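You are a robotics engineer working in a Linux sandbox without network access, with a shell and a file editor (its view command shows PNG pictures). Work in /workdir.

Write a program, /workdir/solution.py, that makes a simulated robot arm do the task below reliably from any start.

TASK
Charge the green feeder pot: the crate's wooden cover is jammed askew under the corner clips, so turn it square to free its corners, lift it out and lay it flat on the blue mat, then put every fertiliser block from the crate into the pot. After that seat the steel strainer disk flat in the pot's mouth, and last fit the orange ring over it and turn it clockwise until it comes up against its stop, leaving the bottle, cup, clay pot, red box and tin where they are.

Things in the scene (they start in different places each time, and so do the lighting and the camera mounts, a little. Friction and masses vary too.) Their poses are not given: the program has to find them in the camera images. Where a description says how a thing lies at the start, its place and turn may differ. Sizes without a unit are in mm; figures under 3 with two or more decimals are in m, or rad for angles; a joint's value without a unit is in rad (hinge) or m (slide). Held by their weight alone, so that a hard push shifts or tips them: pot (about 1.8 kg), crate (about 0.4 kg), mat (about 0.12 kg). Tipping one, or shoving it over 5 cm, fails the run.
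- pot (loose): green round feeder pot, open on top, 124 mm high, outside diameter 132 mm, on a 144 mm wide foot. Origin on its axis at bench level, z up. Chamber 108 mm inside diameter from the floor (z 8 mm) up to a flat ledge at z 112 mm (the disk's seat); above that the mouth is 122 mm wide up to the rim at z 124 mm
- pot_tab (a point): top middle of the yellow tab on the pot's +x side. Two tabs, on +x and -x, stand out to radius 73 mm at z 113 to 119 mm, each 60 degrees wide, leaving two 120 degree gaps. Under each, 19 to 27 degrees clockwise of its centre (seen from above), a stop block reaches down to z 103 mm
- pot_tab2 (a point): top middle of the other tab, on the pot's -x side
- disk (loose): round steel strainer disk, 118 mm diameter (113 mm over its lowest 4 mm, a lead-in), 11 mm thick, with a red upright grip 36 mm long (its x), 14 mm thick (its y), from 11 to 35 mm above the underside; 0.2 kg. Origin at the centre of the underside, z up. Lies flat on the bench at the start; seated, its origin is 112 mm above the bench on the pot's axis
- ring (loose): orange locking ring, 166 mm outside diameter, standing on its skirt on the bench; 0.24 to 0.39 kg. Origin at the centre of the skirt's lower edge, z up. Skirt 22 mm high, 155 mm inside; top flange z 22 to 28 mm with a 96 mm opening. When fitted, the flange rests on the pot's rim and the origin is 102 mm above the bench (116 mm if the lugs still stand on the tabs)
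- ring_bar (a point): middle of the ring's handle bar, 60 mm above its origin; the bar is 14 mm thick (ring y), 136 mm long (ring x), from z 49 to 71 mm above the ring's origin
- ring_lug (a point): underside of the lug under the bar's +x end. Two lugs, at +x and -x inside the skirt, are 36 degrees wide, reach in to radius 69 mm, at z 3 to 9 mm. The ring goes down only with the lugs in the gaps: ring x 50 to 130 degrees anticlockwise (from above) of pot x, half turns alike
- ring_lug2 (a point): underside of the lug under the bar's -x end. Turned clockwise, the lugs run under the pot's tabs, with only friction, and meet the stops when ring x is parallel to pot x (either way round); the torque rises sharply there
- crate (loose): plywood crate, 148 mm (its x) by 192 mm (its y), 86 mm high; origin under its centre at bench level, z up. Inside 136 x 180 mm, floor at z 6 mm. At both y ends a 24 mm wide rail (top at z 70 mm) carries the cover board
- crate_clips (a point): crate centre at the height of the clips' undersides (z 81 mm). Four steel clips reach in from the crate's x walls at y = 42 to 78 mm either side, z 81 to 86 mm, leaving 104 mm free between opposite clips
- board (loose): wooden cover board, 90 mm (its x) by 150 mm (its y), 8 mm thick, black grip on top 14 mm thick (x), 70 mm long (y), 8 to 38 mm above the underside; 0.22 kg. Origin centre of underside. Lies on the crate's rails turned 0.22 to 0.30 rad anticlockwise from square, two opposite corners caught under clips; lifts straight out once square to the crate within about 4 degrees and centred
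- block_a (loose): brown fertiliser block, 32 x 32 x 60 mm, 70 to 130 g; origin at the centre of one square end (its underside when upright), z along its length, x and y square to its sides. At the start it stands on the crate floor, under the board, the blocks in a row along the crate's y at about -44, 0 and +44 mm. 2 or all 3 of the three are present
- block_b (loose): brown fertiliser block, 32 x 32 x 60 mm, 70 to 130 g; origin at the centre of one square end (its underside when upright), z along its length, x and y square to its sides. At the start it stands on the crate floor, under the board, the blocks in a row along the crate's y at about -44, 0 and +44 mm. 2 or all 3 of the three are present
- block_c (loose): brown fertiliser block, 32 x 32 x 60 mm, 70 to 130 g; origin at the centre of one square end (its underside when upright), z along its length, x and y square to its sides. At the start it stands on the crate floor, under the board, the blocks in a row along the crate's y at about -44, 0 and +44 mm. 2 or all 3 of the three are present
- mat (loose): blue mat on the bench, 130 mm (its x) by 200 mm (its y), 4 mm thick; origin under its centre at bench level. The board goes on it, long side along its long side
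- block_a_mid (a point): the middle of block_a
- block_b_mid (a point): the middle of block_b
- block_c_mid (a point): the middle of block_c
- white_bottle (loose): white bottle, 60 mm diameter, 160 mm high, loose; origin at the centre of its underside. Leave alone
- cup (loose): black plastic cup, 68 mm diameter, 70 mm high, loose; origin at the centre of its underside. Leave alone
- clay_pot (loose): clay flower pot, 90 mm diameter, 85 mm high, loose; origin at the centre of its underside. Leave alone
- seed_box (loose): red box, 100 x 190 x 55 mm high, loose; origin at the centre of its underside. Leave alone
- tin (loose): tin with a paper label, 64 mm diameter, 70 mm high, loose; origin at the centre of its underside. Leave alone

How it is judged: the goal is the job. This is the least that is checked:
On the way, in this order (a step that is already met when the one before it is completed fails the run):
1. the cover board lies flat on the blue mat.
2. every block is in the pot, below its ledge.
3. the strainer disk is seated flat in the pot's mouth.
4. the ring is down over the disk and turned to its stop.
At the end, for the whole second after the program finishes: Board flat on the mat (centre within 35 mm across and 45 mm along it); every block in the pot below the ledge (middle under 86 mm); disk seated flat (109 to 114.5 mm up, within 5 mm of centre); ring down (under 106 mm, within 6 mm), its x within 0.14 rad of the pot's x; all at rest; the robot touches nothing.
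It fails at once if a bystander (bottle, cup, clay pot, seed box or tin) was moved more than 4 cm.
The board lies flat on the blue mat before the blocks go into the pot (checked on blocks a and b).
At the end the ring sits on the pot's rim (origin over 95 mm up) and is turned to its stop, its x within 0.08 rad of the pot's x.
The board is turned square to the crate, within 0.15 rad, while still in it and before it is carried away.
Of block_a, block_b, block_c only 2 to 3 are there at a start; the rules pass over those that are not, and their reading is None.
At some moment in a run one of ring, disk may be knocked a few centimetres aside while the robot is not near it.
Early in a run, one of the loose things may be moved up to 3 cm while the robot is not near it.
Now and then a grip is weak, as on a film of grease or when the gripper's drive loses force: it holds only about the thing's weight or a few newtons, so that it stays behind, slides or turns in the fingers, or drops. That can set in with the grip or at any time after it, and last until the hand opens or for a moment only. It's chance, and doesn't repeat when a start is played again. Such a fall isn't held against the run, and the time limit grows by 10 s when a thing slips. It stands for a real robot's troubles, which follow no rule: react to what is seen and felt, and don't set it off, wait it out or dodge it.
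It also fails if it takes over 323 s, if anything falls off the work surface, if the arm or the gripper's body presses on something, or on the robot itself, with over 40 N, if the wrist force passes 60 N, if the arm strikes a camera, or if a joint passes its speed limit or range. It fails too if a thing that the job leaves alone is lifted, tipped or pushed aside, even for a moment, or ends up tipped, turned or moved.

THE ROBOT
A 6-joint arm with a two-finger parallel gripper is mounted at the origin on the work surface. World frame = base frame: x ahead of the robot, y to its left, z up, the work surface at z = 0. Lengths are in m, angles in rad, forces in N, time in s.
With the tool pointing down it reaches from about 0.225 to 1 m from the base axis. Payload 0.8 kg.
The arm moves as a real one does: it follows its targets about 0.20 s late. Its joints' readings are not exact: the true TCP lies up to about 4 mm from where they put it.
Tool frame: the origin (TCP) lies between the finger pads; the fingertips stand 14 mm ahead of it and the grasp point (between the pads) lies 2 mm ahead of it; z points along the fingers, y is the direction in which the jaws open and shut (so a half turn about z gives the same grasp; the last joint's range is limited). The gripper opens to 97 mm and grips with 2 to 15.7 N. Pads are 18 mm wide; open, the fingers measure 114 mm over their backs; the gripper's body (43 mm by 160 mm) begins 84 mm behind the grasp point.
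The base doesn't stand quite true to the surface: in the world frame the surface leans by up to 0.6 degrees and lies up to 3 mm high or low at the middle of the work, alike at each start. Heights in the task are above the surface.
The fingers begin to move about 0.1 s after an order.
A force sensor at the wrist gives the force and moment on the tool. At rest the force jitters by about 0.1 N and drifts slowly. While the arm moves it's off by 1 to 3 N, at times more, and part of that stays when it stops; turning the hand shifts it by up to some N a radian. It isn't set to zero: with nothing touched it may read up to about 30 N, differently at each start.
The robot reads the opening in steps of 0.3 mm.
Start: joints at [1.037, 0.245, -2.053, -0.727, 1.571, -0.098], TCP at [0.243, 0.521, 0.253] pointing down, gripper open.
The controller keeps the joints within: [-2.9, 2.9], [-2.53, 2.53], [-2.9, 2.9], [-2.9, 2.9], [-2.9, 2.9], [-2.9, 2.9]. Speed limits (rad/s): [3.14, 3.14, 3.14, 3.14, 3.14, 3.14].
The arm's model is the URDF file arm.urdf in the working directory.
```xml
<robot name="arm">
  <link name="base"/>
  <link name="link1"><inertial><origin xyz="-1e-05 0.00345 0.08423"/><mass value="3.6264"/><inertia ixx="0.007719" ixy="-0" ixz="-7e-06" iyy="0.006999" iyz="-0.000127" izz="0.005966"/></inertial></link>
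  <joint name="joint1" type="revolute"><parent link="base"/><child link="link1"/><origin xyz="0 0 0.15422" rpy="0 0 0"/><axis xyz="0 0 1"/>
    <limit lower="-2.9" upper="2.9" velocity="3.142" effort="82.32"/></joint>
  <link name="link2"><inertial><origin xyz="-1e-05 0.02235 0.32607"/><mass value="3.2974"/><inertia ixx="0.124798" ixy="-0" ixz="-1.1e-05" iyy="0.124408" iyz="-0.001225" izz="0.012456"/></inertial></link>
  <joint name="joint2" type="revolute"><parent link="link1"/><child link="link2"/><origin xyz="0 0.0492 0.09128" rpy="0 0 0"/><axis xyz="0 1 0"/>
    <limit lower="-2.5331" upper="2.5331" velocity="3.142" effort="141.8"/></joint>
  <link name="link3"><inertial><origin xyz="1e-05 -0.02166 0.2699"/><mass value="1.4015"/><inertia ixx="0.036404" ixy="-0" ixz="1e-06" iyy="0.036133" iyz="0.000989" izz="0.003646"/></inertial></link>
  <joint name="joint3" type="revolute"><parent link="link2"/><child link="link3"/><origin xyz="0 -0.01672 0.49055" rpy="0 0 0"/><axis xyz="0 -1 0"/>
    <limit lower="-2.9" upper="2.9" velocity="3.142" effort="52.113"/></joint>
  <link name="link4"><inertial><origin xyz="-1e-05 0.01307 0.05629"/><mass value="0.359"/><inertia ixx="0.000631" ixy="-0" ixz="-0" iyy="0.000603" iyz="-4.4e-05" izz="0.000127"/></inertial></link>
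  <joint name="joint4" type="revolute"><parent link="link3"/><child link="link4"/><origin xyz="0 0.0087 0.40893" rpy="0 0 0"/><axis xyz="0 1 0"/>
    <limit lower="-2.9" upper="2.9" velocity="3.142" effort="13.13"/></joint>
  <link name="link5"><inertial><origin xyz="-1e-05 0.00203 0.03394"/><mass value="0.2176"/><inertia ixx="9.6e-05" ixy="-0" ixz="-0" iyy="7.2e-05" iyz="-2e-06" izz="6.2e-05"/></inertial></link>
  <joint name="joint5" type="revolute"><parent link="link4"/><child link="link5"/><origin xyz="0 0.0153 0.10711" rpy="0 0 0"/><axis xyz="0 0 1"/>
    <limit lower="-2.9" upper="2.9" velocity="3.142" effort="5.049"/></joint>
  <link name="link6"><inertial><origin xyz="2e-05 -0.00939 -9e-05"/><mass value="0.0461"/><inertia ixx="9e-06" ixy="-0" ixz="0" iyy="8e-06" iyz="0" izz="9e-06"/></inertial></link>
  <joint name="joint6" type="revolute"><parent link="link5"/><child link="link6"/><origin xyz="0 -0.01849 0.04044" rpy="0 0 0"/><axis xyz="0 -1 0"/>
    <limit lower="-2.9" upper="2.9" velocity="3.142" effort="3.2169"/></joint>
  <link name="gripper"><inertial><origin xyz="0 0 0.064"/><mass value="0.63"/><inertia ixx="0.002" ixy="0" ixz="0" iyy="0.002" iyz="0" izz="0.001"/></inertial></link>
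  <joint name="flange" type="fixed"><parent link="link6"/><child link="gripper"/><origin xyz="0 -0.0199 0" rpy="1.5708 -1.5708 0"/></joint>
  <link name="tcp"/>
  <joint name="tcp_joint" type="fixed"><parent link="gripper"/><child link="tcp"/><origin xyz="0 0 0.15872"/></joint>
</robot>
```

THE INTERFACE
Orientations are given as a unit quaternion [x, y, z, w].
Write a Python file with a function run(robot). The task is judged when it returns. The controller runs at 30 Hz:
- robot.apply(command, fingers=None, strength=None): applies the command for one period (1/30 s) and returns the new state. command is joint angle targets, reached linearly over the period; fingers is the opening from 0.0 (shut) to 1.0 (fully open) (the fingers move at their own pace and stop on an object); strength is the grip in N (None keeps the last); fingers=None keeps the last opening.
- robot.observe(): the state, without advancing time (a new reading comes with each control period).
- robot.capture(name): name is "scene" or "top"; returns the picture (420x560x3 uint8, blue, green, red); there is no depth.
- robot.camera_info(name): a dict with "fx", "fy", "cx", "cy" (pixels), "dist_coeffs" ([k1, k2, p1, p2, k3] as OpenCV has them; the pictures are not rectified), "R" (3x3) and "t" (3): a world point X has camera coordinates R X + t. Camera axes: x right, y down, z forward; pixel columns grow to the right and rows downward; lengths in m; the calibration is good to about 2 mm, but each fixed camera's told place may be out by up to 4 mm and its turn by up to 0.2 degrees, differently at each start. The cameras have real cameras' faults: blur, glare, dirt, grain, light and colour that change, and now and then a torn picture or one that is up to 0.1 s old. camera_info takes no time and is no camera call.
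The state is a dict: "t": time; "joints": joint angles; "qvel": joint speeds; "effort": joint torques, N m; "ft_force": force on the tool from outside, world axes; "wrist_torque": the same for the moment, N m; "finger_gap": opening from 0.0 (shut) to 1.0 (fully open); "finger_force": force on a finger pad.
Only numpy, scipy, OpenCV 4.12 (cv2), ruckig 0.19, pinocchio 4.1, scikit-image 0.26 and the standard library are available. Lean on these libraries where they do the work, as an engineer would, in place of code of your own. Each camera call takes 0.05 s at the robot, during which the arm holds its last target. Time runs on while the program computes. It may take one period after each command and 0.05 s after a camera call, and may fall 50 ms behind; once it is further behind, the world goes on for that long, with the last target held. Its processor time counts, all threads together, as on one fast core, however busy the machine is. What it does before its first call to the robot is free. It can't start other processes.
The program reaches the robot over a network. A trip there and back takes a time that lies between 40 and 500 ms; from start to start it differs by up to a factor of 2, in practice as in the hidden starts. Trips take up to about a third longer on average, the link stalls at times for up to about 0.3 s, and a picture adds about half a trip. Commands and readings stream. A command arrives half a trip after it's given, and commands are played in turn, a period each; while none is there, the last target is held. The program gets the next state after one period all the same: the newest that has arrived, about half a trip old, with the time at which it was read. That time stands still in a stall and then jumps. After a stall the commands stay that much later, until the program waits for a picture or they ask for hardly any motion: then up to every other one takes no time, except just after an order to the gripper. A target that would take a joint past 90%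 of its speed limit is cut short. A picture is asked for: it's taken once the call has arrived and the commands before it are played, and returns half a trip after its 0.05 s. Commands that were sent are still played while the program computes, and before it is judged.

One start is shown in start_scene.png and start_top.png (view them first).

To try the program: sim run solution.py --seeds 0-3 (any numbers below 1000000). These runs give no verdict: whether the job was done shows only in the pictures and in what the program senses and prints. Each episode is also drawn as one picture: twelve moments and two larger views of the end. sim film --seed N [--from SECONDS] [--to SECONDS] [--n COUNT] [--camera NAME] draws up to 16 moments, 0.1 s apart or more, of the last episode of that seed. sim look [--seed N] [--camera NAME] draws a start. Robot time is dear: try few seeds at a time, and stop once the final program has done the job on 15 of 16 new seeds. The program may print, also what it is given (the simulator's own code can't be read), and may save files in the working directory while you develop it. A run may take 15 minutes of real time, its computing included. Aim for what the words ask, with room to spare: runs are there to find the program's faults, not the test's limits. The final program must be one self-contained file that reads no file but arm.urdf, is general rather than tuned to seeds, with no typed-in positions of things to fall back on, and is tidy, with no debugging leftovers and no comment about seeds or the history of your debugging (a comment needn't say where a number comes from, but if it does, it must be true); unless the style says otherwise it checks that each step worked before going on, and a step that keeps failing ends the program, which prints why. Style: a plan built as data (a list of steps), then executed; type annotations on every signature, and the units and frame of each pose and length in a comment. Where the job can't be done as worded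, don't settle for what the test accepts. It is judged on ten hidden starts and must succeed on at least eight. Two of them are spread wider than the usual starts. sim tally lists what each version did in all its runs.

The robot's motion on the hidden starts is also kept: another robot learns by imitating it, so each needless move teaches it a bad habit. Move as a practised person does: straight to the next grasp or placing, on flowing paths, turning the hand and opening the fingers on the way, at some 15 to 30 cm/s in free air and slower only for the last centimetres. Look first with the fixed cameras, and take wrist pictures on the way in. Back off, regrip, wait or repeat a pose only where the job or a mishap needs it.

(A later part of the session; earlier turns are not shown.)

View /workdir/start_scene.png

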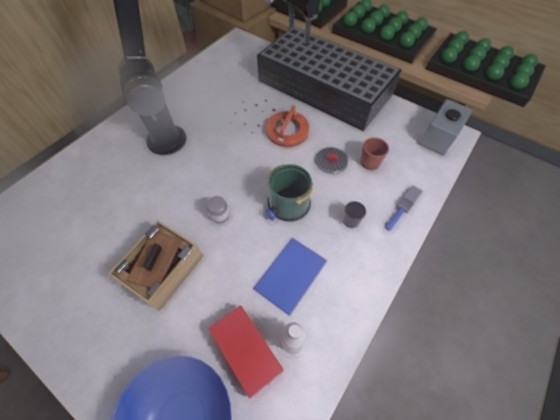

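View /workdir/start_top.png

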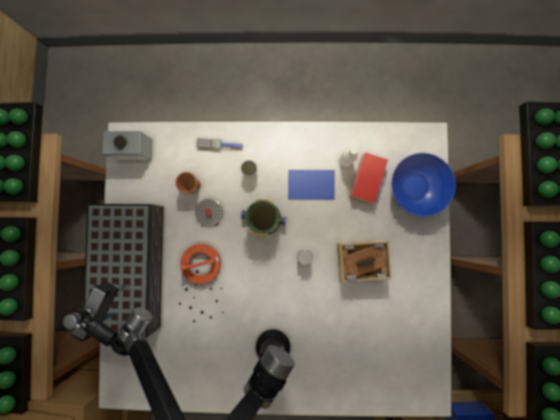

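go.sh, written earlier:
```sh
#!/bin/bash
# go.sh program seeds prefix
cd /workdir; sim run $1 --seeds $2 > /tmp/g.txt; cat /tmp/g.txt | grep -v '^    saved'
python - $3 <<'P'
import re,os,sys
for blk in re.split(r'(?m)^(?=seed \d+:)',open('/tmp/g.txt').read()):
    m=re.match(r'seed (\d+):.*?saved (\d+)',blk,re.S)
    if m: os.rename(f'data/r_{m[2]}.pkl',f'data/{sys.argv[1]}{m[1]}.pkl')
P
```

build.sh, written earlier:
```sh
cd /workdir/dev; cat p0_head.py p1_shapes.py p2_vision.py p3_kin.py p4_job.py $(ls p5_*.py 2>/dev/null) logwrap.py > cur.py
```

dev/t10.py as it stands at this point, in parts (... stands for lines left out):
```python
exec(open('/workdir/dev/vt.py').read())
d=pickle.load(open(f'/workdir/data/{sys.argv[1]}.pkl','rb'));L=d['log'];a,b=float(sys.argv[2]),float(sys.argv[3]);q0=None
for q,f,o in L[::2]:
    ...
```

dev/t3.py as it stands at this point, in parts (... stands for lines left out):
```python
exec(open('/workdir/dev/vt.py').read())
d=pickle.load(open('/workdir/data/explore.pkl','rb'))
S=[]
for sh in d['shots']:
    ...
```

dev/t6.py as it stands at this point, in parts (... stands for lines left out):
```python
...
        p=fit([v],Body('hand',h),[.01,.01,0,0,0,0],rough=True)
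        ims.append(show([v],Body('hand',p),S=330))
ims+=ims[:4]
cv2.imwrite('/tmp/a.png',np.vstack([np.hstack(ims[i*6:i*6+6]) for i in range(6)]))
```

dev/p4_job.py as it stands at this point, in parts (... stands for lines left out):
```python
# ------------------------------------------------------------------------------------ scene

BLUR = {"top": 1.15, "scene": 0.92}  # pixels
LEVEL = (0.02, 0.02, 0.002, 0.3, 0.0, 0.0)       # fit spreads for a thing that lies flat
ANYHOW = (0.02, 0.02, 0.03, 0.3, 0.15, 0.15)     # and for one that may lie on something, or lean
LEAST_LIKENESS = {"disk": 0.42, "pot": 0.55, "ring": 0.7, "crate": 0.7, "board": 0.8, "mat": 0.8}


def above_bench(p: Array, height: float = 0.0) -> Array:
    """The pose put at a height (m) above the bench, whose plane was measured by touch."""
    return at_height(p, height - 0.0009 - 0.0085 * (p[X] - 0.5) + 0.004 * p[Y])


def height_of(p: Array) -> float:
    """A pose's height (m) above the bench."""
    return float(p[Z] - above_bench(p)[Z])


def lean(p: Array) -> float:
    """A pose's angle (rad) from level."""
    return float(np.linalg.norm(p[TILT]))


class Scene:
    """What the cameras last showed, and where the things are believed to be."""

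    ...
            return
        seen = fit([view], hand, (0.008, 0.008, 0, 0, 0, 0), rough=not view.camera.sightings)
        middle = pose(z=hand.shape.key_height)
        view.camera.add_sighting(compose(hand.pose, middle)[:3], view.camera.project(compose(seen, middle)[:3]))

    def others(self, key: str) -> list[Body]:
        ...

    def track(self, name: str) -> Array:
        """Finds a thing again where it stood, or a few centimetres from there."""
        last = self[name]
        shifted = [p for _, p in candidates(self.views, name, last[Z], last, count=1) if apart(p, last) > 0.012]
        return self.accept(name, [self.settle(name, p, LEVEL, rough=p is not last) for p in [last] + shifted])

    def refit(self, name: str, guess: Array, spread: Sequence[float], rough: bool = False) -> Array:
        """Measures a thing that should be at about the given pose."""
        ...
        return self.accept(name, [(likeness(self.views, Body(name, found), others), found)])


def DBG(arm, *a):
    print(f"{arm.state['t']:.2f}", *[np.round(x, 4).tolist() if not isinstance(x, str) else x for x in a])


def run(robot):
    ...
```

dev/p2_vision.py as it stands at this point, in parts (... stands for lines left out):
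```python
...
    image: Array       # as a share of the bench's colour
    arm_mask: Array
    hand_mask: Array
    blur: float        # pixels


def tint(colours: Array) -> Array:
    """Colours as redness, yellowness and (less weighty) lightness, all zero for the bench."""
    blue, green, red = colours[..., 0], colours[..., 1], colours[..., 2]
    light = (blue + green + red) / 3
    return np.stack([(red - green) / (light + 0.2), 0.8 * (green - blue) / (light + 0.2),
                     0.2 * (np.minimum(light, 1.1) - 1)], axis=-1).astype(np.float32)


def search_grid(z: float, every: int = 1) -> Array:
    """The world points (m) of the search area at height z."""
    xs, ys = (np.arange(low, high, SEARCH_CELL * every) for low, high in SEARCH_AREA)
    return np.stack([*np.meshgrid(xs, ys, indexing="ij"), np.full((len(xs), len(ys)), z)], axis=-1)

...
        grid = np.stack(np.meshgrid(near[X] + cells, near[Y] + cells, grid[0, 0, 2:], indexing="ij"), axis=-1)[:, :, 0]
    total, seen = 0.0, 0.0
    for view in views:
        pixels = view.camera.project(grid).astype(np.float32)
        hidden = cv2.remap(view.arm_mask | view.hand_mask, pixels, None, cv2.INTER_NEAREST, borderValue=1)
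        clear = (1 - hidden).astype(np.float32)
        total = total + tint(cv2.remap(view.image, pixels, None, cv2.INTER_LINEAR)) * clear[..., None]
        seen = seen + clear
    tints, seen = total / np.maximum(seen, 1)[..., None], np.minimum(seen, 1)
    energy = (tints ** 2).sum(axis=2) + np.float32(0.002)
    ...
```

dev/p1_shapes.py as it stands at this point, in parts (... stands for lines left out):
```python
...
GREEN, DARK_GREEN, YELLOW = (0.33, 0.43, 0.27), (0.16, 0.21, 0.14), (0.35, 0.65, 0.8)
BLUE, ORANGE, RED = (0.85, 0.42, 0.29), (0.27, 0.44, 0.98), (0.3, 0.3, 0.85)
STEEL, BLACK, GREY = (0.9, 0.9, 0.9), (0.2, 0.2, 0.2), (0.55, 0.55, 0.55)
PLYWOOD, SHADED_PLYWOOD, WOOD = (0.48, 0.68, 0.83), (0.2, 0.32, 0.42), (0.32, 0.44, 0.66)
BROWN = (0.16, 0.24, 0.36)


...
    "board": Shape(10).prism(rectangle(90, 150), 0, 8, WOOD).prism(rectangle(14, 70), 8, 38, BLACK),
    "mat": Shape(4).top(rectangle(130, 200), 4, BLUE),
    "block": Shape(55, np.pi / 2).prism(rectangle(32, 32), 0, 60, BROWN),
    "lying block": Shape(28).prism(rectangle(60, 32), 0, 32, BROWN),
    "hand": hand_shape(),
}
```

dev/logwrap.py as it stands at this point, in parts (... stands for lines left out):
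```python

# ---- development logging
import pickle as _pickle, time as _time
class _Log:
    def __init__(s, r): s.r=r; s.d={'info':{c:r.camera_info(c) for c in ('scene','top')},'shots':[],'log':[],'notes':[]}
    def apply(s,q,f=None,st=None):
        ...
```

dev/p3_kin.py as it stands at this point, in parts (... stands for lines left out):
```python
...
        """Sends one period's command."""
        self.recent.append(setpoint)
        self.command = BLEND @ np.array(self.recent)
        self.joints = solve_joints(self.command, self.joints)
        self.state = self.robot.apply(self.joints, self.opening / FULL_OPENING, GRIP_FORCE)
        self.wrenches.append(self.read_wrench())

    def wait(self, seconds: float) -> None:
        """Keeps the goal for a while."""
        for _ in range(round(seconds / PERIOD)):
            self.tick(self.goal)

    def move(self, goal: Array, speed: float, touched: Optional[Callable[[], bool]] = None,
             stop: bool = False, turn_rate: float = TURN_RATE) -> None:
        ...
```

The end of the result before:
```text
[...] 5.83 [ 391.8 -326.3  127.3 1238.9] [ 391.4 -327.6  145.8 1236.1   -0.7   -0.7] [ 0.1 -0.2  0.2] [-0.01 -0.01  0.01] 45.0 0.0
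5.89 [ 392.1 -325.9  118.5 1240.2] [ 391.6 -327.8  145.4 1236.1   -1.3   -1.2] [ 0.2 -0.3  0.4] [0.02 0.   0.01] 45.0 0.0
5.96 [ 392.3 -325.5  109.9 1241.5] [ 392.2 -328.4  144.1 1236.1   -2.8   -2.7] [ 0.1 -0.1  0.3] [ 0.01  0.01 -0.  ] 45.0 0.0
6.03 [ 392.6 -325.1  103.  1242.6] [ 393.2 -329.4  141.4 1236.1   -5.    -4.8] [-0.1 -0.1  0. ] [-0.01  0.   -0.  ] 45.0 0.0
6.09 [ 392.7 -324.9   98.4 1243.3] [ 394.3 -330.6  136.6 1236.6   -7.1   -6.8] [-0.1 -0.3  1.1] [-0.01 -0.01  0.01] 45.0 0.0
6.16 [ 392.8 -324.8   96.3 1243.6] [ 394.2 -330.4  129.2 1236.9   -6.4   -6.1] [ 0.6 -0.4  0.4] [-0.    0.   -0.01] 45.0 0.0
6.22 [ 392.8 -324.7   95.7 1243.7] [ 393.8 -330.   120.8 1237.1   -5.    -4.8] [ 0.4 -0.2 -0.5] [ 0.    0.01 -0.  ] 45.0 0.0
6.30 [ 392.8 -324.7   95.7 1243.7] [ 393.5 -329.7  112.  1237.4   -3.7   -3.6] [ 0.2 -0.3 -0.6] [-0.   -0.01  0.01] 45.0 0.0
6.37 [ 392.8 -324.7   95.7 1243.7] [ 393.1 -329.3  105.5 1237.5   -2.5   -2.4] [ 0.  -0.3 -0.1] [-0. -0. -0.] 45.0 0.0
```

```bash
cd /workdir; cat > dev/t11.py <<'E'
exec(open('/workdir/dev/vt.py').read())
d=pickle.load(open('/workdir/data/explore.pkl','rb'));L=d['log']
t=np.array([l[3]['t'] for l in L]);Q=np.array([l[1] for l in L]);J=np.array([l[3]['joints'] for l in L]);E=np.array([l[3]['effort'] for l in L])
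G=np.array([pin.computeGeneralizedGravity(MODEL,DATA,j).copy() for j in J]);V=np.array([l[3]['qvel'] for l in L])
d2=pickle.load(open('/workdir/data/p10.pkl','rb'))['log']
t2=np.array([l[2]['t'] for l in d2]);Q2=np.array([l[0] for l in d2]);J2=np.array([l[2]['joints'] for l in d2]);E2=np.array([l[2]['effort'] for l in d2]);G2=np.array([pin.computeGeneralizedGravity(MODEL,DATA,j).copy() for j in J2])
sh=lambda Q,k:np.vstack([Q[:1].repeat(k,0),Q[:-k]])
plot([('err',t,np.clip((sh(Q,10)-J)[:,:4],-.015,.015)),('eff',t,(E-G)[:,:4]),('v',t,V[:,:4].clip(-.1,.1)),('err',t2,np.clip((sh(Q2,9)-J2)[:,:4],-.015,.015)),('eff',t2,(E2-G2)[:,:4]),('v',t2,np.gradient(Q2,axis=0)[:,:4].clip(-.003,.003))],'/tmp/a.png',w=1900,h=280)
E
python dev/t11.py
```

View /tmp/a.png

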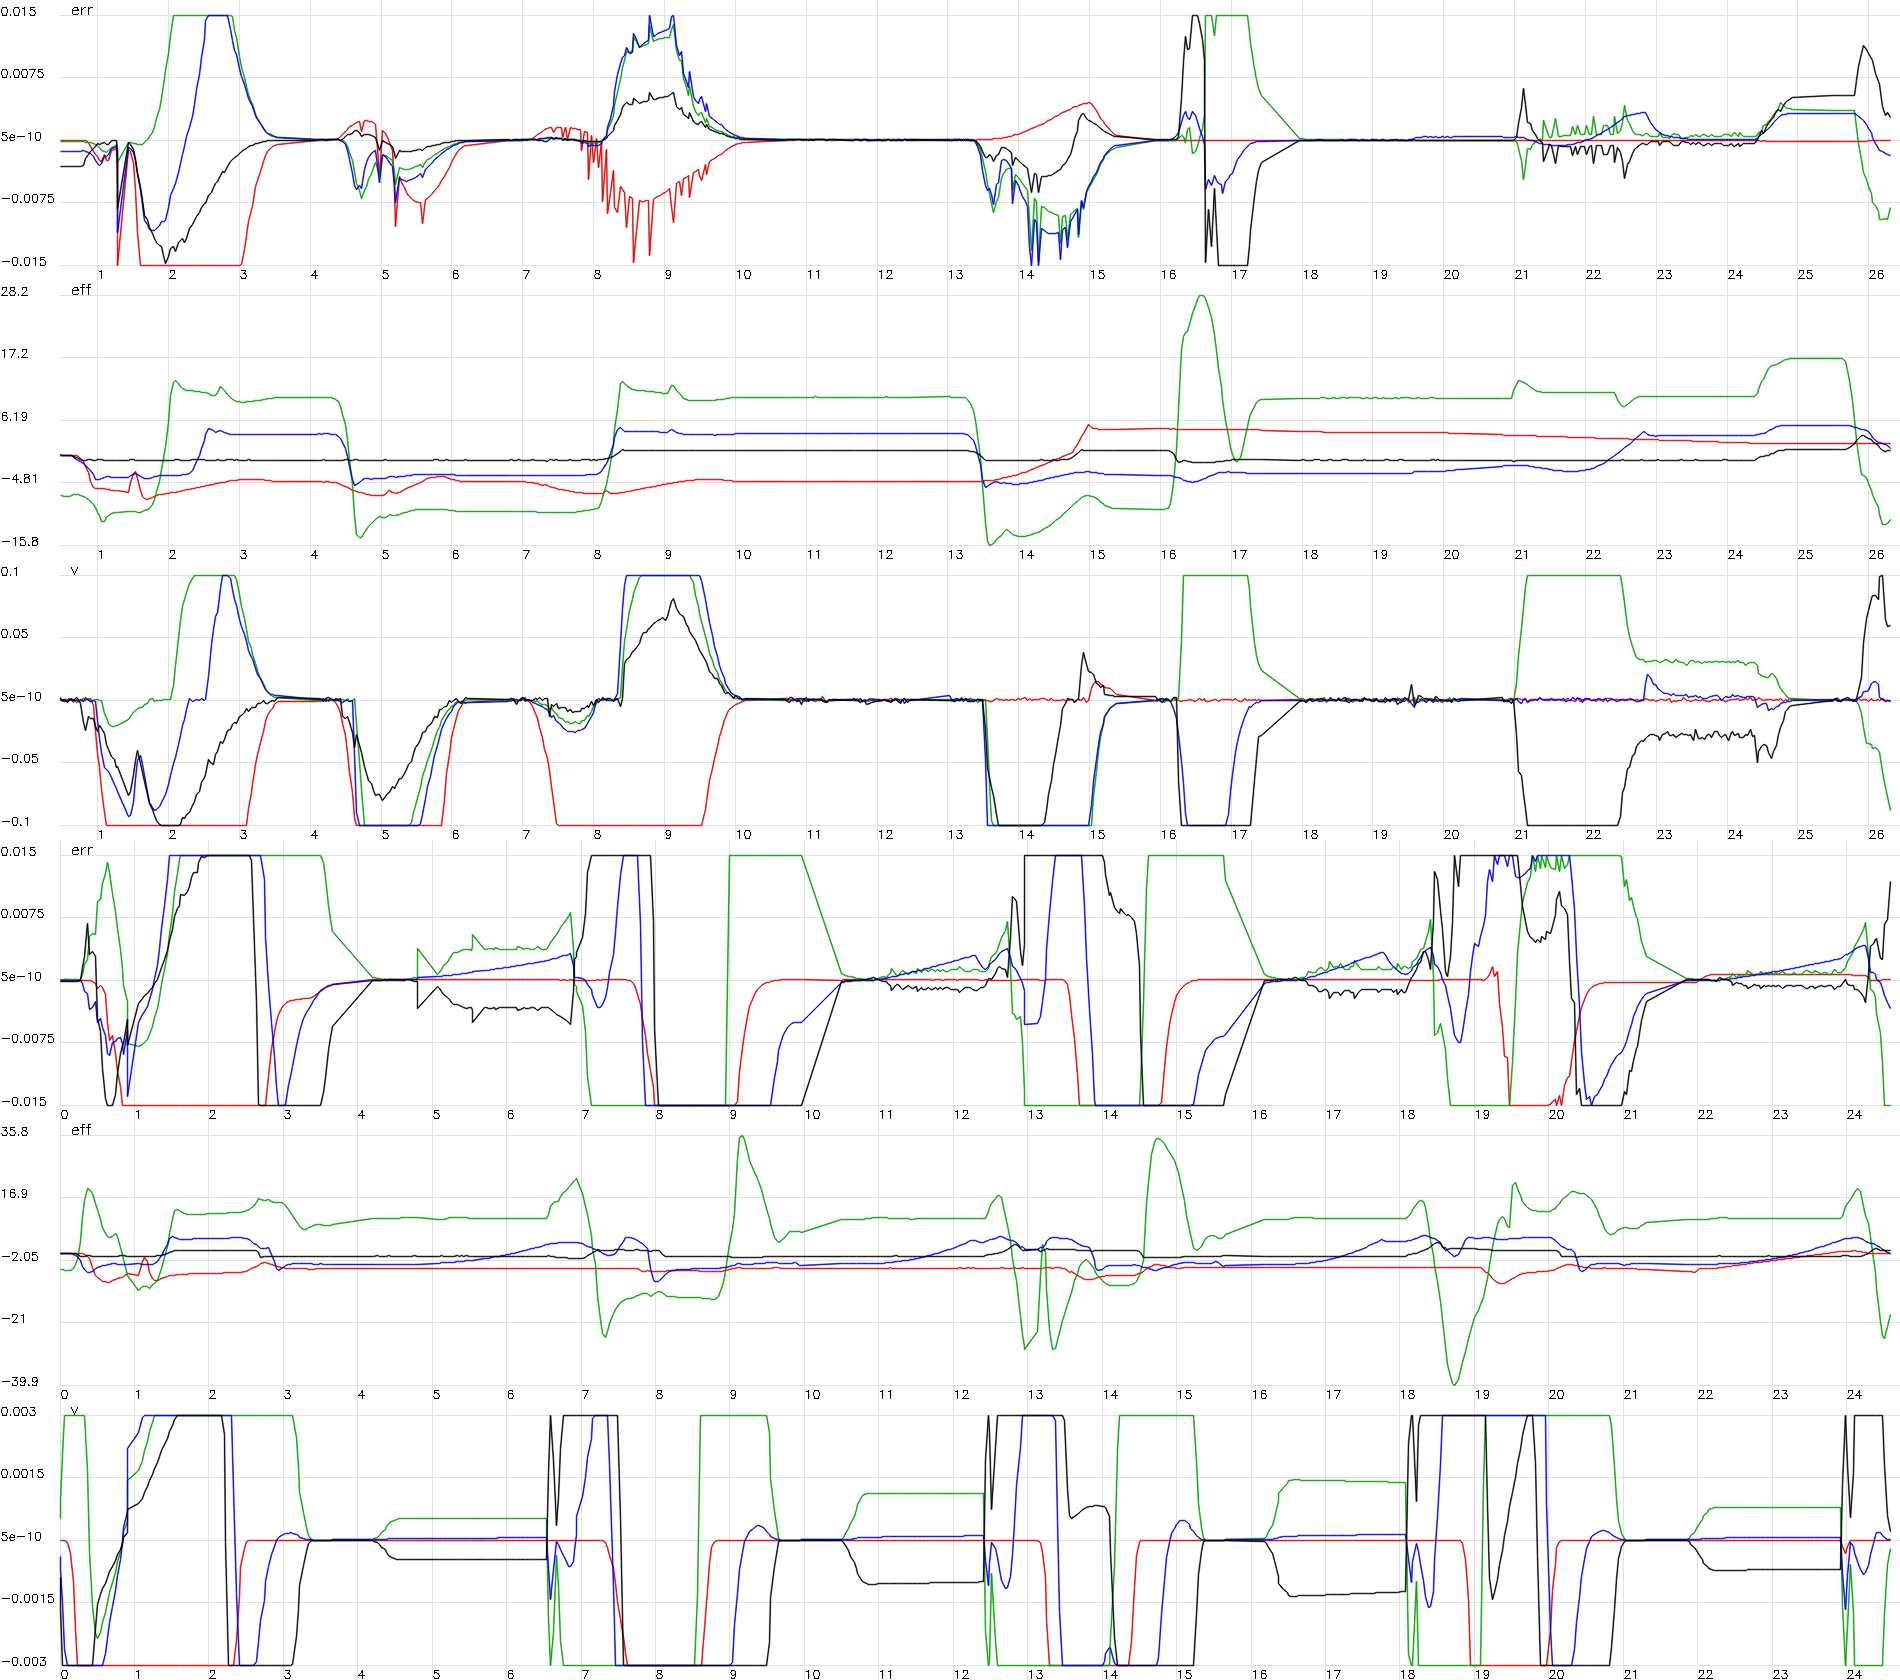

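```bash
cd /workdir; python - <<'E'
s=open('dev/p4_job.py').read()
s=s[:s.index('def DBG')]
s=s.replace("LEVEL = (0.02, 0.02, 0.002, 0.3","LEVEL = (0.02, 0.02, 0.0, 0.3")
a=s.index('def above_bench');b=s.index('class Scene')
s=s[:a]+'''def above_bench(p: Array, height: float = 0.0) -> Array:
    """The pose put `height` (m) above the bench and parallel to it."""
    return np.r_[p[:2], height + BENCH @ (p[X], p[Y], 1.0), p[YAW], BENCH[Y], -BENCH[X]]


def height_of(p: Array) -> float:
    """A pose's height (m) above the bench."""
    return float(p[Z] - above_bench(p)[Z])


def lean(p: Array) -> float:
    """A pose's angle (rad) from lying parallel to the bench."""
    return float(np.linalg.norm((p - above_bench(p))[TILT]))


'''+s[b:]
s=s.replace('''BLUR = {''','''BENCH = np.array([-0.0085, 0.004, 0.0033])  # its plane, measured by touch: world z (m) = BENCH . (x, y, 1)
BLUR = {''').replace('< 0.015:','< 0.025:')
s=s.replace('''        last = self[name]
        shifted = [p for _, p in candidates(self.views, name, last[Z], last, count=1) if apart(p, last) > 0.012]
''','''        last = self[name]
        shifted = [above_bench(p, height_of(last)) for _, p in candidates(self.views, name, last[Z], last, count=1)
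                   if apart(p, last) > 0.012]
''')
s=s.replace('''        view.camera.add_sighting''','''        DBG(None, 'hand', (seen - hand.pose)[:2] * 1000)
        view.camera.add_sighting''')
s=s.rstrip()+'''

    def refresh(self, *names: str) -> None:
        """Tracks those of the things that are in plain sight."""
        for name in names:
            if max(Window(view, self.things[name], (), 0).in_sight(self[name]) for view in self.views) > 0.7:
                self.track(name)

    def block_hue(self, top: Array) -> float:
        """How much redder (rad of hue) than the crate's floor a block's top at this pose looks."""
        patch = np.stack(np.meshgrid(*[np.linspace(-0.009, 0.009, 7)] * 2, 0.0), axis=-1).reshape(-1, 3)
        floor = np.vstack([patch * (0.6, 4.0, 1) + (x, 0, 0.066) for x in (-0.04, 0.04)])
        contrasts, weights = [], []
        for view, trust in zip(self.views, (1.0, 2.0)):
            hues, clear = [], 1.0
            for points, frame in ((patch, top), (floor, self["crate"])):
                colours, seen = view.sample(points[None] @ rotation(frame).T + frame[:3])
                hues.append(hue(colours.mean(axis=(0, 1))))
                clear *= seen.mean() ** 4
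            contrasts.append(hues[0] - hues[1])
            weights.append(trust * clear)
        return float(np.dot(contrasts, weights) / (sum(weights) + 0.05))


'''
open('dev/p4_job.py','w').write(s)
s=open('dev/p2_vision.py').read()
s=s.replace('''    blur: float        # pixels

''','''    blur: float        # pixels

    def sample(self, points: Array) -> tuple[Array, Array]:
        """The colours at a grid of world points (m), and 1 where the robot does not hide them."""
        pixels = self.camera.project(points).astype(np.float32)
        hidden = cv2.remap(self.arm_mask | self.hand_mask, pixels, None, cv2.INTER_NEAREST, borderValue=1)
        return cv2.remap(self.image, pixels, None, cv2.INTER_LINEAR), (1 - hidden).astype(np.float32)


def hue(colours: Array) -> Array:
    """Hue (rad) from 0 for yellow to a quarter turn for red."""
    return np.arctan2(colours[..., 2] - colours[..., 1], colours[..., 1] - colours[..., 0])

''')
a=s.index("        pixels = view.camera.project(grid)");b=s.index("        seen = seen + clear")
s=s[:a]+'''        colours, clear = view.sample(grid)
        total = total + tint(colours) * clear[..., None]
'''+s[b:]
open('dev/p2_vision.py','w').write(s)
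s=open('dev/p1_shapes.py').read()
s=s.replace("BROWN = (0.16, 0.24, 0.36)","BROWN = (0.33, 0.38, 0.47)").replace("(0.2, 0.32, 0.42)","(0.3, 0.41, 0.5)")
open('dev/p1_shapes.py','w').write(s)
s=open('dev/logwrap.py').read()
s=s.replace("class _Log","""def DBG(arm, *a):
    print(f"{LOG.r.observe()['t']:.2f}", *[np.round(x, 4).tolist() if not isinstance(x, str) else x for x in a])
class _Log""")
open('dev/logwrap.py','w').write(s)
E
cat > dev/p5_task.py <<'E'
# --------------------------------------------------------------------------------- handling

CLEAR_HEIGHT = 0.17  # m above the bench: the hand and its load cross above the tallest thing
FINGERTIPS = 0.012   # m below the grasp point


@dataclass(frozen=True)
class Grasp:
    """How a thing is taken."""
    hand: Array     # the hand's pose in the thing's frame
    width: float    # m between the pads when it is held
    opening: float  # m between the pads on the way in and out


GRASPS = {
    "board": Grasp(pose(z=0.027, yaw=np.pi / 2), 0.014, 0.044),
    "block": Grasp(pose(z=0.046), 0.032, 0.058),
    "lying block": Grasp(pose(z=0.02), 0.032, 0.052),
    "disk": Grasp(pose(z=0.029), 0.014, 0.044),
    "ring": Grasp(pose(z=0.066), 0.014, 0.044),
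}


class Job:
    """The robot, what it knows of the scene, and the moves that all steps share."""

    def __init__(self, robot: Any) -> None:
        self.arm = Arm(robot)
        self.scene = Scene(self.arm)
        self.load: Optional[Body] = None  # the thing last taken
        self.grip = pose()                # the hand's pose in that thing's frame
        self.row: Optional[dict[float, Body]] = None
        self.emptied: set[float] = set()
        self.block_hue = 0.0
        self.placed = 0
        self.first_bearing: Optional[float] = None
        self.aim = pose()                 # m, world: correction learnt from catching on the pot

    def holds(self, name: str) -> bool:
        """Whether the thing is in the fingers."""
        return self.arm.held_width is not None and self.load.name == name

    def load_at(self, hand: Array) -> Array:
        """The held thing's pose with the hand at the given pose (world frame)."""
        return compose(hand, relative(self.grip, pose()))

    def hand_for(self, p: Array, period: float = np.pi, turn: float = 0.0) -> Array:
        """The hand's pose for the thing at pose p, or at p turned by whole periods (rad)."""
        hand = compose(p, self.grip)
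        return compose(p + pose(yaw=self.arm.reachable_yaw(hand, period, turn) - hand[YAW]), self.grip)

    def cross_to(self, hand: Array, opening: Optional[float] = None) -> None:
        """Rises clear of everything and heads for the spot above a hand pose, turning on the way."""
        arm = self.arm
        cruise = CLEAR_HEIGHT + (FINGERTIPS if arm.held_width is None else self.grip[Z])
        if apart(arm.goal, hand) < 0.02 and abs(arm.goal[YAW] - hand[YAW]) < 0.3:
            cruise = arm.goal[Z]
        elif arm.goal[Z] < cruise:
            arm.move(at_height(arm.goal, cruise), FREE)
        arm.opening = opening or arm.opening
        arm.move(at_height(hand, max(cruise, hand[Z])), FREE)

    def hover_over(self, name: str, rise: float, settle: float = 0.0) -> None:
        """Brings the open hand to `rise` (m) above the grasp of a thing and takes a look."""
        self.grip = GRASPS[name].hand
        hover = self.hand_for(self.scene[name]) + pose(z=rise)
        self.cross_to(hover, GRASPS[name].opening)
        self.arm.move(hover, FREE, stop=True)
        self.arm.wait(settle)
        self.scene.look()

    def take(self, body: Body, hand: Array, look: bool = False) -> None:
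        """Goes down to a hand pose and grips the body, taking a look while the fingers close."""
        arm, grasp = self.arm, GRASPS[body.name]
        touched = arm.pressing(6.0)
        arm.move(hand + pose(z=0.008), NEAR, touched)
        arm.move(hand, CLOSE, touched, stop=True)
        arm.wait(0.1)
        arm.opening = 0.0
        arm.wait(0.1)
        if look:
            self.scene.look()
        arm.await_fingers()
        DBG(arm, 'took', body.name, arm.gap, arm.state["finger_force"], relative(body.pose, arm.actual))
        self.load = body
        if abs(arm.gap - grasp.width) > 0.004:
            raise Mishap(f"the fingers missed the {body.name}")
        if arm.state["finger_force"] < 0.6 * GRIP_FORCE:
            raise Mishap(f"the grip on the {body.name} is weak")
        arm.held_width = grasp.width
        self.grip = relative(body.pose, arm.actual)
        self.grip[Y if grasp.hand[YAW] == 0 else X] = 0.0  # the jaws centre and square it
        self.grip[YAW] = np.pi / 2 * round(self.grip[YAW] / (np.pi / 2))

    def set_down(self, hand: Array, speed: float) -> None:
        """Lowers the load to a hand pose, or until it stands on something just short of that."""
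        arm = self.arm
        touched = arm.pressing(5.0)
        try:
            arm.move(hand + pose(z=0.01), speed, touched)
            arm.move(hand, CLOSE, touched, stop=True)
            arm.wait(0.1, touched)
        except Contact:
            DBG(arm, 'contact', arm.actual - hand)
            if arm.actual[Z] > hand[Z] + 0.02:
                raise

    def let_go(self, opening: float) -> None:
        """Opens the fingers to `opening` (m), taking a look while they move."""
        self.load.pose = self.load_at(self.arm.goal)
        self.arm.held_width, self.arm.opening = None, opening
        self.arm.wait(0.15)
        self.scene.look()

    def recover(self, name: str) -> None:
        raise SystemExit


# ------------------------------------------------------------------------------------ board

RAIL_HEIGHT, MAT_HEIGHT = 0.07, 0.004  # m above the bench


def survey(job: Job) -> None:
    """Finds all the things while the arm is still out of the way."""
    scene = job.scene
    scene.look(calibrate=False)
    for name in ("pot", "mat", "crate", "ring", "disk"):
        scene.find(name)
    scene.refit("board", compose(scene["crate"], pose(z=RAIL_HEIGHT, yaw=0.26)), LEVEL)


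def surveyed(job: Job) -> bool:
    """Whether all the things were found."""
    return "board" in job.scene.things


def board_in_crate(job: Job) -> bool:
    """Whether the board lies on the crate's rails, below the clips."""
    board = relative(job.scene["crate"], job.scene["board"])
    return abs(board[X]) < 0.025 and abs(board[Y]) < 0.025 and board[Z] < RAIL_HEIGHT + 0.008


def take_board(job: Job) -> None:
    """Grips the board; in the crate, the closing jaws also centre it between the clips."""
    scene, inside = job.scene, board_in_crate(job)
    job.hover_over("board", 0.045, settle=0.25)
    if inside:
        board = relative(scene["crate"], scene["board"])
        scene.things["board"].pose = compose(scene.track("crate"), board)
        board = relative(scene["crate"], scene.refit("board", scene["board"], LEVEL))
        scene.things["board"].pose = compose(scene["crate"], board * (0, 1, 1, 1, 1, 1))
    else:
        scene.track("board")
    job.take(scene.things["board"], job.hand_for(scene["board"]), look=True)
    scene.refresh("mat")


def square_board(job: Job) -> None:
    """Turns the board on its rails until it is square to the crate."""
    arm, scene = job.arm, job.scene
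    if not job.holds("board"):
        take_board(job)
    arm.move(arm.goal + pose(yaw=wrap(scene["crate"][YAW] - scene["board"][YAW], np.pi)), CLOSE, stop=True,
             turn_rate=0.7)
    if arm.gap > arm.held_width + 0.0015:
        raise Mishap("the board did not turn with the hand")
    job.load.pose = job.load_at(arm.goal)


def board_is_free(job: Job) -> bool:
    """Whether the board's corners are out from under the clips."""
    board = relative(job.scene["crate"], job.scene["board"])
    return not board_in_crate(job) or job.holds("board") and abs(wrap(board[YAW], np.pi)) < 0.03


def lay_board(job: Job) -> None:
    """Lifts the board out between the clips and lays it on the mat."""
    arm, scene = job.arm, job.scene
    if not job.holds("board"):
        take_board(job)
    if board_in_crate(job):
        weightless = arm.wrench(8)[Z]
        arm.move(arm.goal + pose(z=0.026), CLOSE, lambda: arm.wrench()[Z] < job.unloaded - 6.0)
    hand = job.hand_for(above_bench(scene["mat"], MAT_HEIGHT + 0.001))
    job.cross_to(hand)
    job.set_down(hand, FREE)
    job.let_go(GRASPS["board"].opening)
    scene.refit("board", scene["board"], ANYHOW)
    scene.track("mat")


def board_on_mat(job: Job) -> bool:
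    """Whether the board lies flat on the mat, long side along long side."""
    board = relative(job.scene["mat"], job.scene["board"])
    return (not job.holds("board") and abs(board[X]) < 0.022 and abs(board[Y]) < 0.032
            and abs(wrap(board[YAW], np.pi)) < 0.25 and board[Z] < MAT_HEIGHT + 0.012 and lean(job.scene["board"]) < 0.15)


# ----------------------------------------------------------------------------------- blocks

ROW = (0.044, 0.0, -0.044)                # m along the crate's y: where blocks may stand
CRATE_FLOOR, POT_FLOOR = 0.006, 0.008     # m above the bench
SPOT_RADIUS = 0.029                       # m from the pot's axis to each of three spots on its floor


def count_blocks(job: Job) -> None:
    """Finds the blocks that stand in the crate, by their hue."""
    scene = job.scene
    scene.refresh("crate")
    places = {y: compose(scene["crate"], pose(y=y, z=CRATE_FLOOR, yaw=np.pi / 2)) for y in ROW}
    hues = {y: scene.block_hue(p + pose(z=0.06)) for y, p in places.items()}
    if job.row is None:
        job.row, job.block_hue = {}, float(np.mean(sorted(hues.values())[1:]))
    DBG(None, 'hues', list(hues.values()))
    job.row = {y: Body("block", places[y]) for y in ROW if y not in job.emptied
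               and (y in job.row or hues[y] > (0.5 if job.emptied else 0.35) * job.block_hue)}


def move_blocks(job: Job) -> None:
    """Stands the blocks in the pot, a third of a turn apart."""
    arm, scene = job.arm, job.scene
    count_blocks(job)
    while job.row:
        y, block = next(iter(job.row.items()))
        others = scene.others("") + [other for other in job.row.values() if other is not block]
        nominal = block.pose
        block.pose = fit(scene.views, block, (0.002, 0.002, 0, 0, 0, 0), others)
        DBG(None, 'block', relative(nominal, block.pose)[:2] * 1000)
        job.grip = GRASPS["block"].hand
        hand = job.hand_for(block.pose)
        job.cross_to(hand, GRASPS["block"].opening)
        job.take(block, hand, look=True)
        del job.row[y]
        job.emptied.add(y)
        scene.refresh("pot")
        if job.first_bearing is None:
            job.first_bearing = arm.goal[YAW]
        axis = above_bench(pose(*scene["pot"][:3], job.first_bearing + job.placed * 2 * np.pi / 3), POT_FLOOR + 0.0015)
        hand = job.hand_for(compose(axis, pose(x=SPOT_RADIUS)))
        job.cross_to(job.hand_for(compose(axis, pose(x=0.75 * SPOT_RADIUS))))
        arm.move(hand + pose(z=0.075), NEAR, arm.pressing(5.0))
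        job.set_down(hand, NEAR)
        job.let_go(0.04)
        job.placed += 1
        count_blocks(job)


def blocks_in_pot(job: Job) -> bool:
    """Whether every block that was found has gone into the pot."""
    return job.row == {} and job.placed >= 2


# ---------------------------------------------------------------------------- disk and ring

DISK_SEAT, RING_SEAT = 0.112, 0.102  # m above the bench, of their origins
ENTRY_ANGLE = np.radians(72)         # ring x from pot x when its lugs go down through the gaps


def fetch(job: Job, name: str) -> None:
    """Takes the disk or the ring, after a last look in case it has been knocked aside."""
    job.hover_over(name, 0.05)
    job.scene.track(name)
    job.take(job.scene.things[name], job.hand_for(job.scene[name]), look=True)
    job.scene.refresh("pot")


def insert(job: Job, seat: Array, hover: float, edge: float, period: float, turn: float = 0.0) -> None:
    """Brings the held thing over the pot, measures it there, and lowers it to the pose `seat`.

    It is measured `hover` (m) above the seat, and could first catch on the pot `edge` (m) above it.
    """
    arm, scene, name = job.arm, job.scene, job.load.name
    hand = job.hand_for(seat, period, turn) + pose(z=hover)
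    # Stopping a little short spares the base joint a reversal, which its friction makes inexact.
    sideways = np.array([-seat[Y], seat[X]]) / np.hypot(seat[X], seat[Y])
    hand[:2] += 0.006 * sideways * np.sign(sideways @ (arm.goal - hand)[:2])
    job.cross_to(hand)
    arm.move(hand, NEAR, stop=True)
    arm.wait(0.25)
    scene.look()
    expected = job.load_at(arm.actual)
    seen = scene.refit(name, expected, ANYHOW)
    DBG(None, 'any', (seen - expected) * 1000)
    if abs(seen[Z] - expected[Z]) < 0.006 and np.linalg.norm((seen - expected)[TILT]) < 0.07:
        seen = scene.refit(name, np.r_[seen[:2], expected[2:]], (0.01, 0.01, 0, 0.01, 0, 0))
    DBG(None, 'lev', (seen - expected) * 1000)
    job.grip = relative(seen, arm.actual)
    hand = job.hand_for(seat + job.aim, period, turn)
    arm.move(hand + pose(z=edge + 0.008), 0.05)
    touched = arm.pressing(2.0)
    try:
        arm.move(hand + pose(z=edge - 0.005), 0.018, touched)
        arm.move(hand, 0.025, touched, stop=True)
        arm.wait(0.2, touched)
    except Contact:
        DBG(arm, 'contact', (arm.actual - hand) * 1000, arm.wrench() - arm.wrenches[0])
        if arm.actual[Z] > hand[Z] + 0.004:
            raise
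    job.load.pose = job.load_at(arm.goal)


def seat_disk(job: Job) -> None:
    """Lays the disk on the ledge in the pot's mouth."""
    scene = job.scene
    if not job.holds("disk"):
        fetch(job, "disk")
    insert(job, above_bench(pose(*scene["pot"][:3], scene["disk"][YAW]), DISK_SEAT + 0.001), 0.04, 0.011, np.pi / 8)
    job.let_go(GRASPS["disk"].opening)
    scene.refit("disk", scene["disk"], ANYHOW)
    DBG(None, 'rel', relative(scene["pot"], scene["disk"]) * 1000)


def disk_seated(job: Job) -> bool:
    """Whether the disk lies flat on the ledge."""
    disk = job.scene["disk"]
    return (not job.holds("disk") and apart(disk, job.scene["pot"]) < 0.007
            and height_of(disk) < DISK_SEAT + 0.006 and lean(disk) < 0.09)


def lower_ring(job: Job) -> None:
    """Lowers the ring onto the pot's rim with its lugs in the gaps between the tabs."""
    if not job.holds("ring"):
        fetch(job, "ring")
    seat = above_bench(job.scene["pot"] + pose(yaw=ENTRY_ANGLE), RING_SEAT + 0.0005)
    insert(job, seat, 0.05, 0.019, np.pi, -ENTRY_ANGLE - 0.2)


def ring_down(job: Job) -> bool:
    """Whether the ring's flange is on the pot's rim."""
    ring = job.scene["ring"]
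    return apart(ring, job.scene["pot"]) < 0.008 and height_of(ring) < RING_SEAT + 0.007 and lean(ring) < 0.08


def angle_to_stop(job: Job) -> float:
    """How far (rad) the ring has still to be turned clockwise."""
    return wrap(job.scene["ring"][YAW] - job.scene["pot"][YAW] - np.pi / 3, np.pi) + np.pi / 3


def lock_ring(job: Job) -> None:
    """Turns the ring clockwise until its stop is felt, lets go and checks it."""
    arm, scene = job.arm, job.scene
    ring, angle = job.load_at(arm.goal), angle_to_stop(job)
    for turned in np.linspace(0, max(angle - 0.14, 0), 4)[1:]:
        arm.move(compose(ring - pose(yaw=turned), job.grip), CLOSE, turn_rate=0.9)
    try:
        friction = arm.wrench(6)[5]
        arm.move(compose(ring - pose(yaw=angle + 0.2), job.grip), CLOSE, lambda: arm.wrench()[5] > friction + 0.15,
                 stop=True, turn_rate=0.15)
        DBG(arm, 'no stop')
    except Contact:
        DBG(arm, 'stop at', wrap(job.load_at(arm.actual)[YAW] - scene["pot"][YAW], np.pi))
    job.let_go(GRASPS["ring"].opening)
    arm.move(arm.goal + pose(z=0.06), NEAR, stop=True)
    arm.wait(0.2)
    scene.look()
    scene.refit("ring", scene["ring"], ANYHOW)
    scene.refit("pot", scene["pot"], LEVEL)
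    DBG(None, 'rel', relative(scene["pot"], scene["ring"]) * 1000, angle_to_stop(job))


def ring_locked(job: Job) -> bool:
    """Whether the ring stands at its stop, out of the hand."""
    return not job.holds("ring") and abs(angle_to_stop(job)) < 0.06


# ------------------------------------------------------------------------------------- plan

@dataclass(frozen=True)
class Step:
    """One step of the plan: what to do, how to tell that it is done, and the thing it handles."""
    title: str
    act: Callable[[Job], None]
    done: Callable[[Job], bool]
    thing: Optional[str]
    tries: int = 5


PLAN = [
    Step("find the things", survey, surveyed, None),
    Step("turn the board square", square_board, board_is_free, "board"),
    Step("lay the board on the mat", lay_board, board_on_mat, "board"),
    Step("put the blocks into the pot", move_blocks, blocks_in_pot, "block", tries=8),
    Step("seat the disk", seat_disk, disk_seated, "disk"),
    Step("lower the ring over it", lower_ring, ring_down, "ring"),
    Step("turn the ring to its stop", lock_ring, ring_locked, "ring"),
]


def run(robot: Any) -> None:
    """Works through the plan, always at its first step that is not done."""
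    job = Job(robot)
    for step in PLAN:
        step.act(job)
        print(step.title, step.done(job))
E
python - <<'E'
s=open('/workdir/dev/p3_kin.py').read()
s=s.replace('''    def wait(self, seconds: float) -> None:
        """Keeps the goal for a while."""
        for _ in range(round(seconds / PERIOD)):
            self.tick(self.goal)
''','''    def wait(self, seconds: float, touched: Optional[Callable[[], bool]] = None) -> None:
        """Keeps the goal for a while."""
        for _ in range(round(seconds / PERIOD)):
            self.tick(self.goal)
            self.watch(touched)

    def await_fingers(self) -> None:
        """Waits until the closing fingers press on something or have met, for a second or so."""
        for _ in range(40):
            if self.state["finger_force"] > 0.9 * GRIP_FORCE or self.gap < 0.002:
                break
            self.tick(self.goal)
''')
s=s.replace('''        self.joints = solve_joints(self.command, self.joints)
''','''        self.joints = solve_joints(self.command, self.joints)
''')
open('/workdir/dev/p3_kin.py','w').write(s)
s=open('/workdir/dev/p5_task.py').read()
s=s.replace("        weightless = arm.wrench(8)[Z]\n","").replace("        touched = arm.pressing(6.0)\n","        touched = arm.pressing(6.0)\n        self.unloaded = arm.wrench(8)[Z]\n")
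s=s.replace("        self.row: Optional","        self.unloaded = 0.0               # N: the upward force read before it was taken\n        self.row: Optional")
open('/workdir/dev/p5_task.py','w').write(s)
E
sh dev/build.sh; dev/go.sh dev/cur.py 1 f
```

```text
seed 1: stopped at 62.10 s: the program stopped with an error, or used up its computing time (62.1 s, 1.76 s of it while the program computed)
  peaks (forces smoothed over 0.04 s; joint_speed as a share of its limit): {'wrist_N': 6.62, 'joint_speed': 0.54}
  printed:
    Traceback (most recent call last):
      File "/workdir/dev/cur.py", line 1252, in run
        try: _run(L)
             ~~~~^^^
      File "/workdir/dev/cur.py", line 1232, in run
        step.act(job)
        ~~~~~~~~^^^^^
      File "/workdir/dev/cur.py", line 1196, in lock_ring
        scene.refit("pot", scene["pot"], LEVEL)
        ~~~~~~~~~~~^^^^^^^^^^^^^^^^^^^^^^^^^^^^
      File "/workdir/dev/cur.py", line 814, in refit
        return self.accept(name, [(likeness(self.views, Body(name, found), others), found)])
               ~~~~~~~~~~~^^^^^^^^^^^^^^^^^^^^^^^^^^^^^^^^^^^^^^^^^^^^^^^^^^^^^^^^^^^^^^^^^^
      File "/workdir/dev/cur.py", line 793, in accept
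        raise Mishap(f"cannot see the {name}")
    program.Mishap: cannot see the pot
    0.51 pot 0.8564 [0.4923, 0.0734, -0.0006, 0.4521, 0.004, 0.0085]
    0.57 mat 0.9845 [0.7064, -0.0025, -0.0027, -0.0513, 0.004, 0.0085]
    0.65 crate 0.9086 [0.553, -0.2219, -0.0023, 0.2999, 0.004, 0.0085]
    0.77 ring 0.9605 [0.5212, 0.2936, 0.0001, 1.7253, 0.004, 0.0085]
    0.84 disk 0.8648 [0.6981, 0.1837, -0.0019, 2.3404, 0.004, 0.0085]
    0.84 board 0.9753 [0.5559, -0.2269, 0.0677, 0.5514, 0.004, 0.0085]
    find the things True
    4.85 hand [-0.6639, 2.8506]
    5.11 hand [1.2097, 0.4733]
    5.17 crate 0.9165 [0.5541, -0.2244, -0.0023, 0.2973, 0.004, 0.0085]
    5.17 board 0.9717 [0.5564, -0.2297, 0.0677, 0.5483, 0.004, 0.0085]
    6.51 hand [0.5866, 0.8049]
    6.75 hand [1.0459, -0.4936]
    6.75 took board 0.0139 15.6749 [-0.0001, -0.0002, 0.0273, 1.5709, -0.0011, 0.0005]
    6.83 mat 0.9879 [0.7057, -0.0039, -0.0027, -0.0515, 0.004, 0.0085]
    turn the board square True
    11.39 hand [0.7173, 1.6581]
    11.47 board 0.9522 [0.7081, -0.0018, -0.0029, -0.048, -0.0122, 0.031]
    11.67 mat 0.9561 [0.7056, -0.0048, -0.0027, -0.0459, 0.004, 0.0085]
    lay the board on the mat True
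    11.71 crate 0.9313 [0.5528, -0.2244, -0.0023, 0.2998, 0.004, 0.0085]
    11.71 hues [0.5587, 0.5563, 0.5745]
    11.71 block [-1.5405, -3.5159]
    15.08 hand [0.2907, 0.9312]
    15.33 hand [0.7013, -0.3796]
    15.33 took block 0.0321 15.5534 [-0.0001, -0.0, 0.0463, -0.0002, -0.0003, 0.0005]
    15.39 pot 0.8622 [0.4913, 0.0711, -0.0006, 0.4431, 0.004, 0.0085]
    19.44 hand [3.6749, -1.0861]
    19.49 crate 0.9334 [0.5521, -0.2237, -0.0023, 0.3021, 0.004, 0.0085]
    19.49 hues [-0.0391, 0.5253, 0.5718]
    19.49 block [0.2204, 1.4546]
    23.11 hand [0.3679, 0.0869]
    23.36 hand [0.236, -0.1163]
    23.36 took block 0.0321 15.6514 [-0.0002, -0.0001, 0.0463, -0.0001, -0.0003, 0.0007]
    23.41 pot 0.8277 [0.4905, 0.0711, -0.0006, 0.4375, 0.004, 0.0085]
    27.29 hand [-0.804, -2.1364]
    27.55 hand [-0.183, 0.0112]
    27.60 crate 0.9318 [0.552, -0.2235, -0.0023, 0.3006, 0.004, 0.0085]
    27.60 hues [-0.0494, -0.046, 0.5288]
    27.60 block [-0.7112, -0.0669]
    31.20 hand [0.4828, 0.5352]
    31.47 hand [0.712, 0.2246]
    31.47 took block 0.0321 15.699 [-0.0002, -0.0, 0.0464, -0.0001, -0.0002, 0.0009]
    31.47 pot 0.8382 [0.4906, 0.0715, -0.0006, 0.4407, 0.004, 0.0085]
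    35.92 hand [-0.4987, -0.6557]
    36.18 hand [0.3391, -0.9533]
    36.18 crate 0.9279 [0.552, -0.2233, -0.0023, 0.2989, 0.004, 0.0085]
    36.18 hues [-0.0456, -0.0381, -0.0466]
    put the blocks into the pot True
    38.69 hand [-1.5853, 0.8877]
    38.69 disk 0.7937 [0.6982, 0.1792, -0.0019, 2.2991, 0.004, 0.0085]
    40.14 hand [-0.7024, 0.3611]
    40.40 hand [0.1088, 0.314]
    40.40 took disk 0.0139 15.5862 [0.0001, 0.0002, 0.029, -3.1421, 0.0001, -0.0003]
    40.45 pot 0.7987 [0.4912, 0.0721, -0.0006, 0.4433, 0.004, 0.0085]
    42.98 hand [-0.513, 1.0318]
    43.23 hand [-0.3334, -0.0349]
    43.28 disk 0.7575 [0.4896, 0.0796, 0.1529, 2.3143, -0.017, -0.0163]
    43.28 any [-0.9055, 1.5344, 0.2296, 15.2655, -21.0888, -24.1951]
    43.28 disk 0.7599 [0.489, 0.0803, 0.1527, 2.3046, 0.0041, 0.0079]
    43.28 lev [-1.5022, 2.2369, 0.0, 5.5368, 0.0, 0.0]
    45.73 hand [-0.337, 0.3516]
    45.97 hand [0.1527, 0.0385]
    46.02 disk 0.5139 [0.4892, 0.0754, 0.1447, 2.2829, -0.1751, 0.1077]
    46.02 rel [-1.2504, 4.9245, 145.2634, 1838.5804, -119.1307, 166.5195]
    seat the disk False
    48.12 hand [-0.1877, -0.1354]
    48.20 ring 0.9567 [0.5218, 0.2912, 0.0001, 1.7222, 0.004, 0.0085]
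    49.83 hand [-0.2117, 2.8954]
    49.83 took ring 0.0139 15.6785 [0.0001, 0.0001, 0.0662, -3.1419, -0.0001, -0.0005]
    50.06 pot 0.7836 [0.4905, 0.0732, -0.0006, 0.4441, 0.004, 0.0085]
    54.38 hand [-0.2155, 0.3487]
    54.47 ring 0.9579 [0.4902, 0.0779, 0.1496, 4.8237, 0.0131, 0.0088]
    54.47 any [0.5868, -1.2817, -2.4135, -18.7009, 8.9026, 0.2967]
    54.47 ring 0.9597 [0.4905, 0.0769, 0.152, 4.8341, 0.0042, 0.0085]
    54.47 lev [0.9606, -2.292, 0.0, -8.3127, 0.0, 0.0]
    lower the ring over it False
    59.72 stop at -0.0145
    60.37 hand [0.3924, -1.4514]
    61.67 hand [0.4763, 0.2068]
    61.93 hand [-0.2869, 0.2188]
    62.03 ring 0.7032 [0.4902, 0.0718, 0.1499, 4.8987, -0.0087, -0.0395]
    62.03 pot 0.2487 [0.4914, 0.0729, -0.0006, 0.4025, 0.004, 0.0085]
seed 1 drawn, picture: /workdir/pics/film_51_1.png
1 run
```

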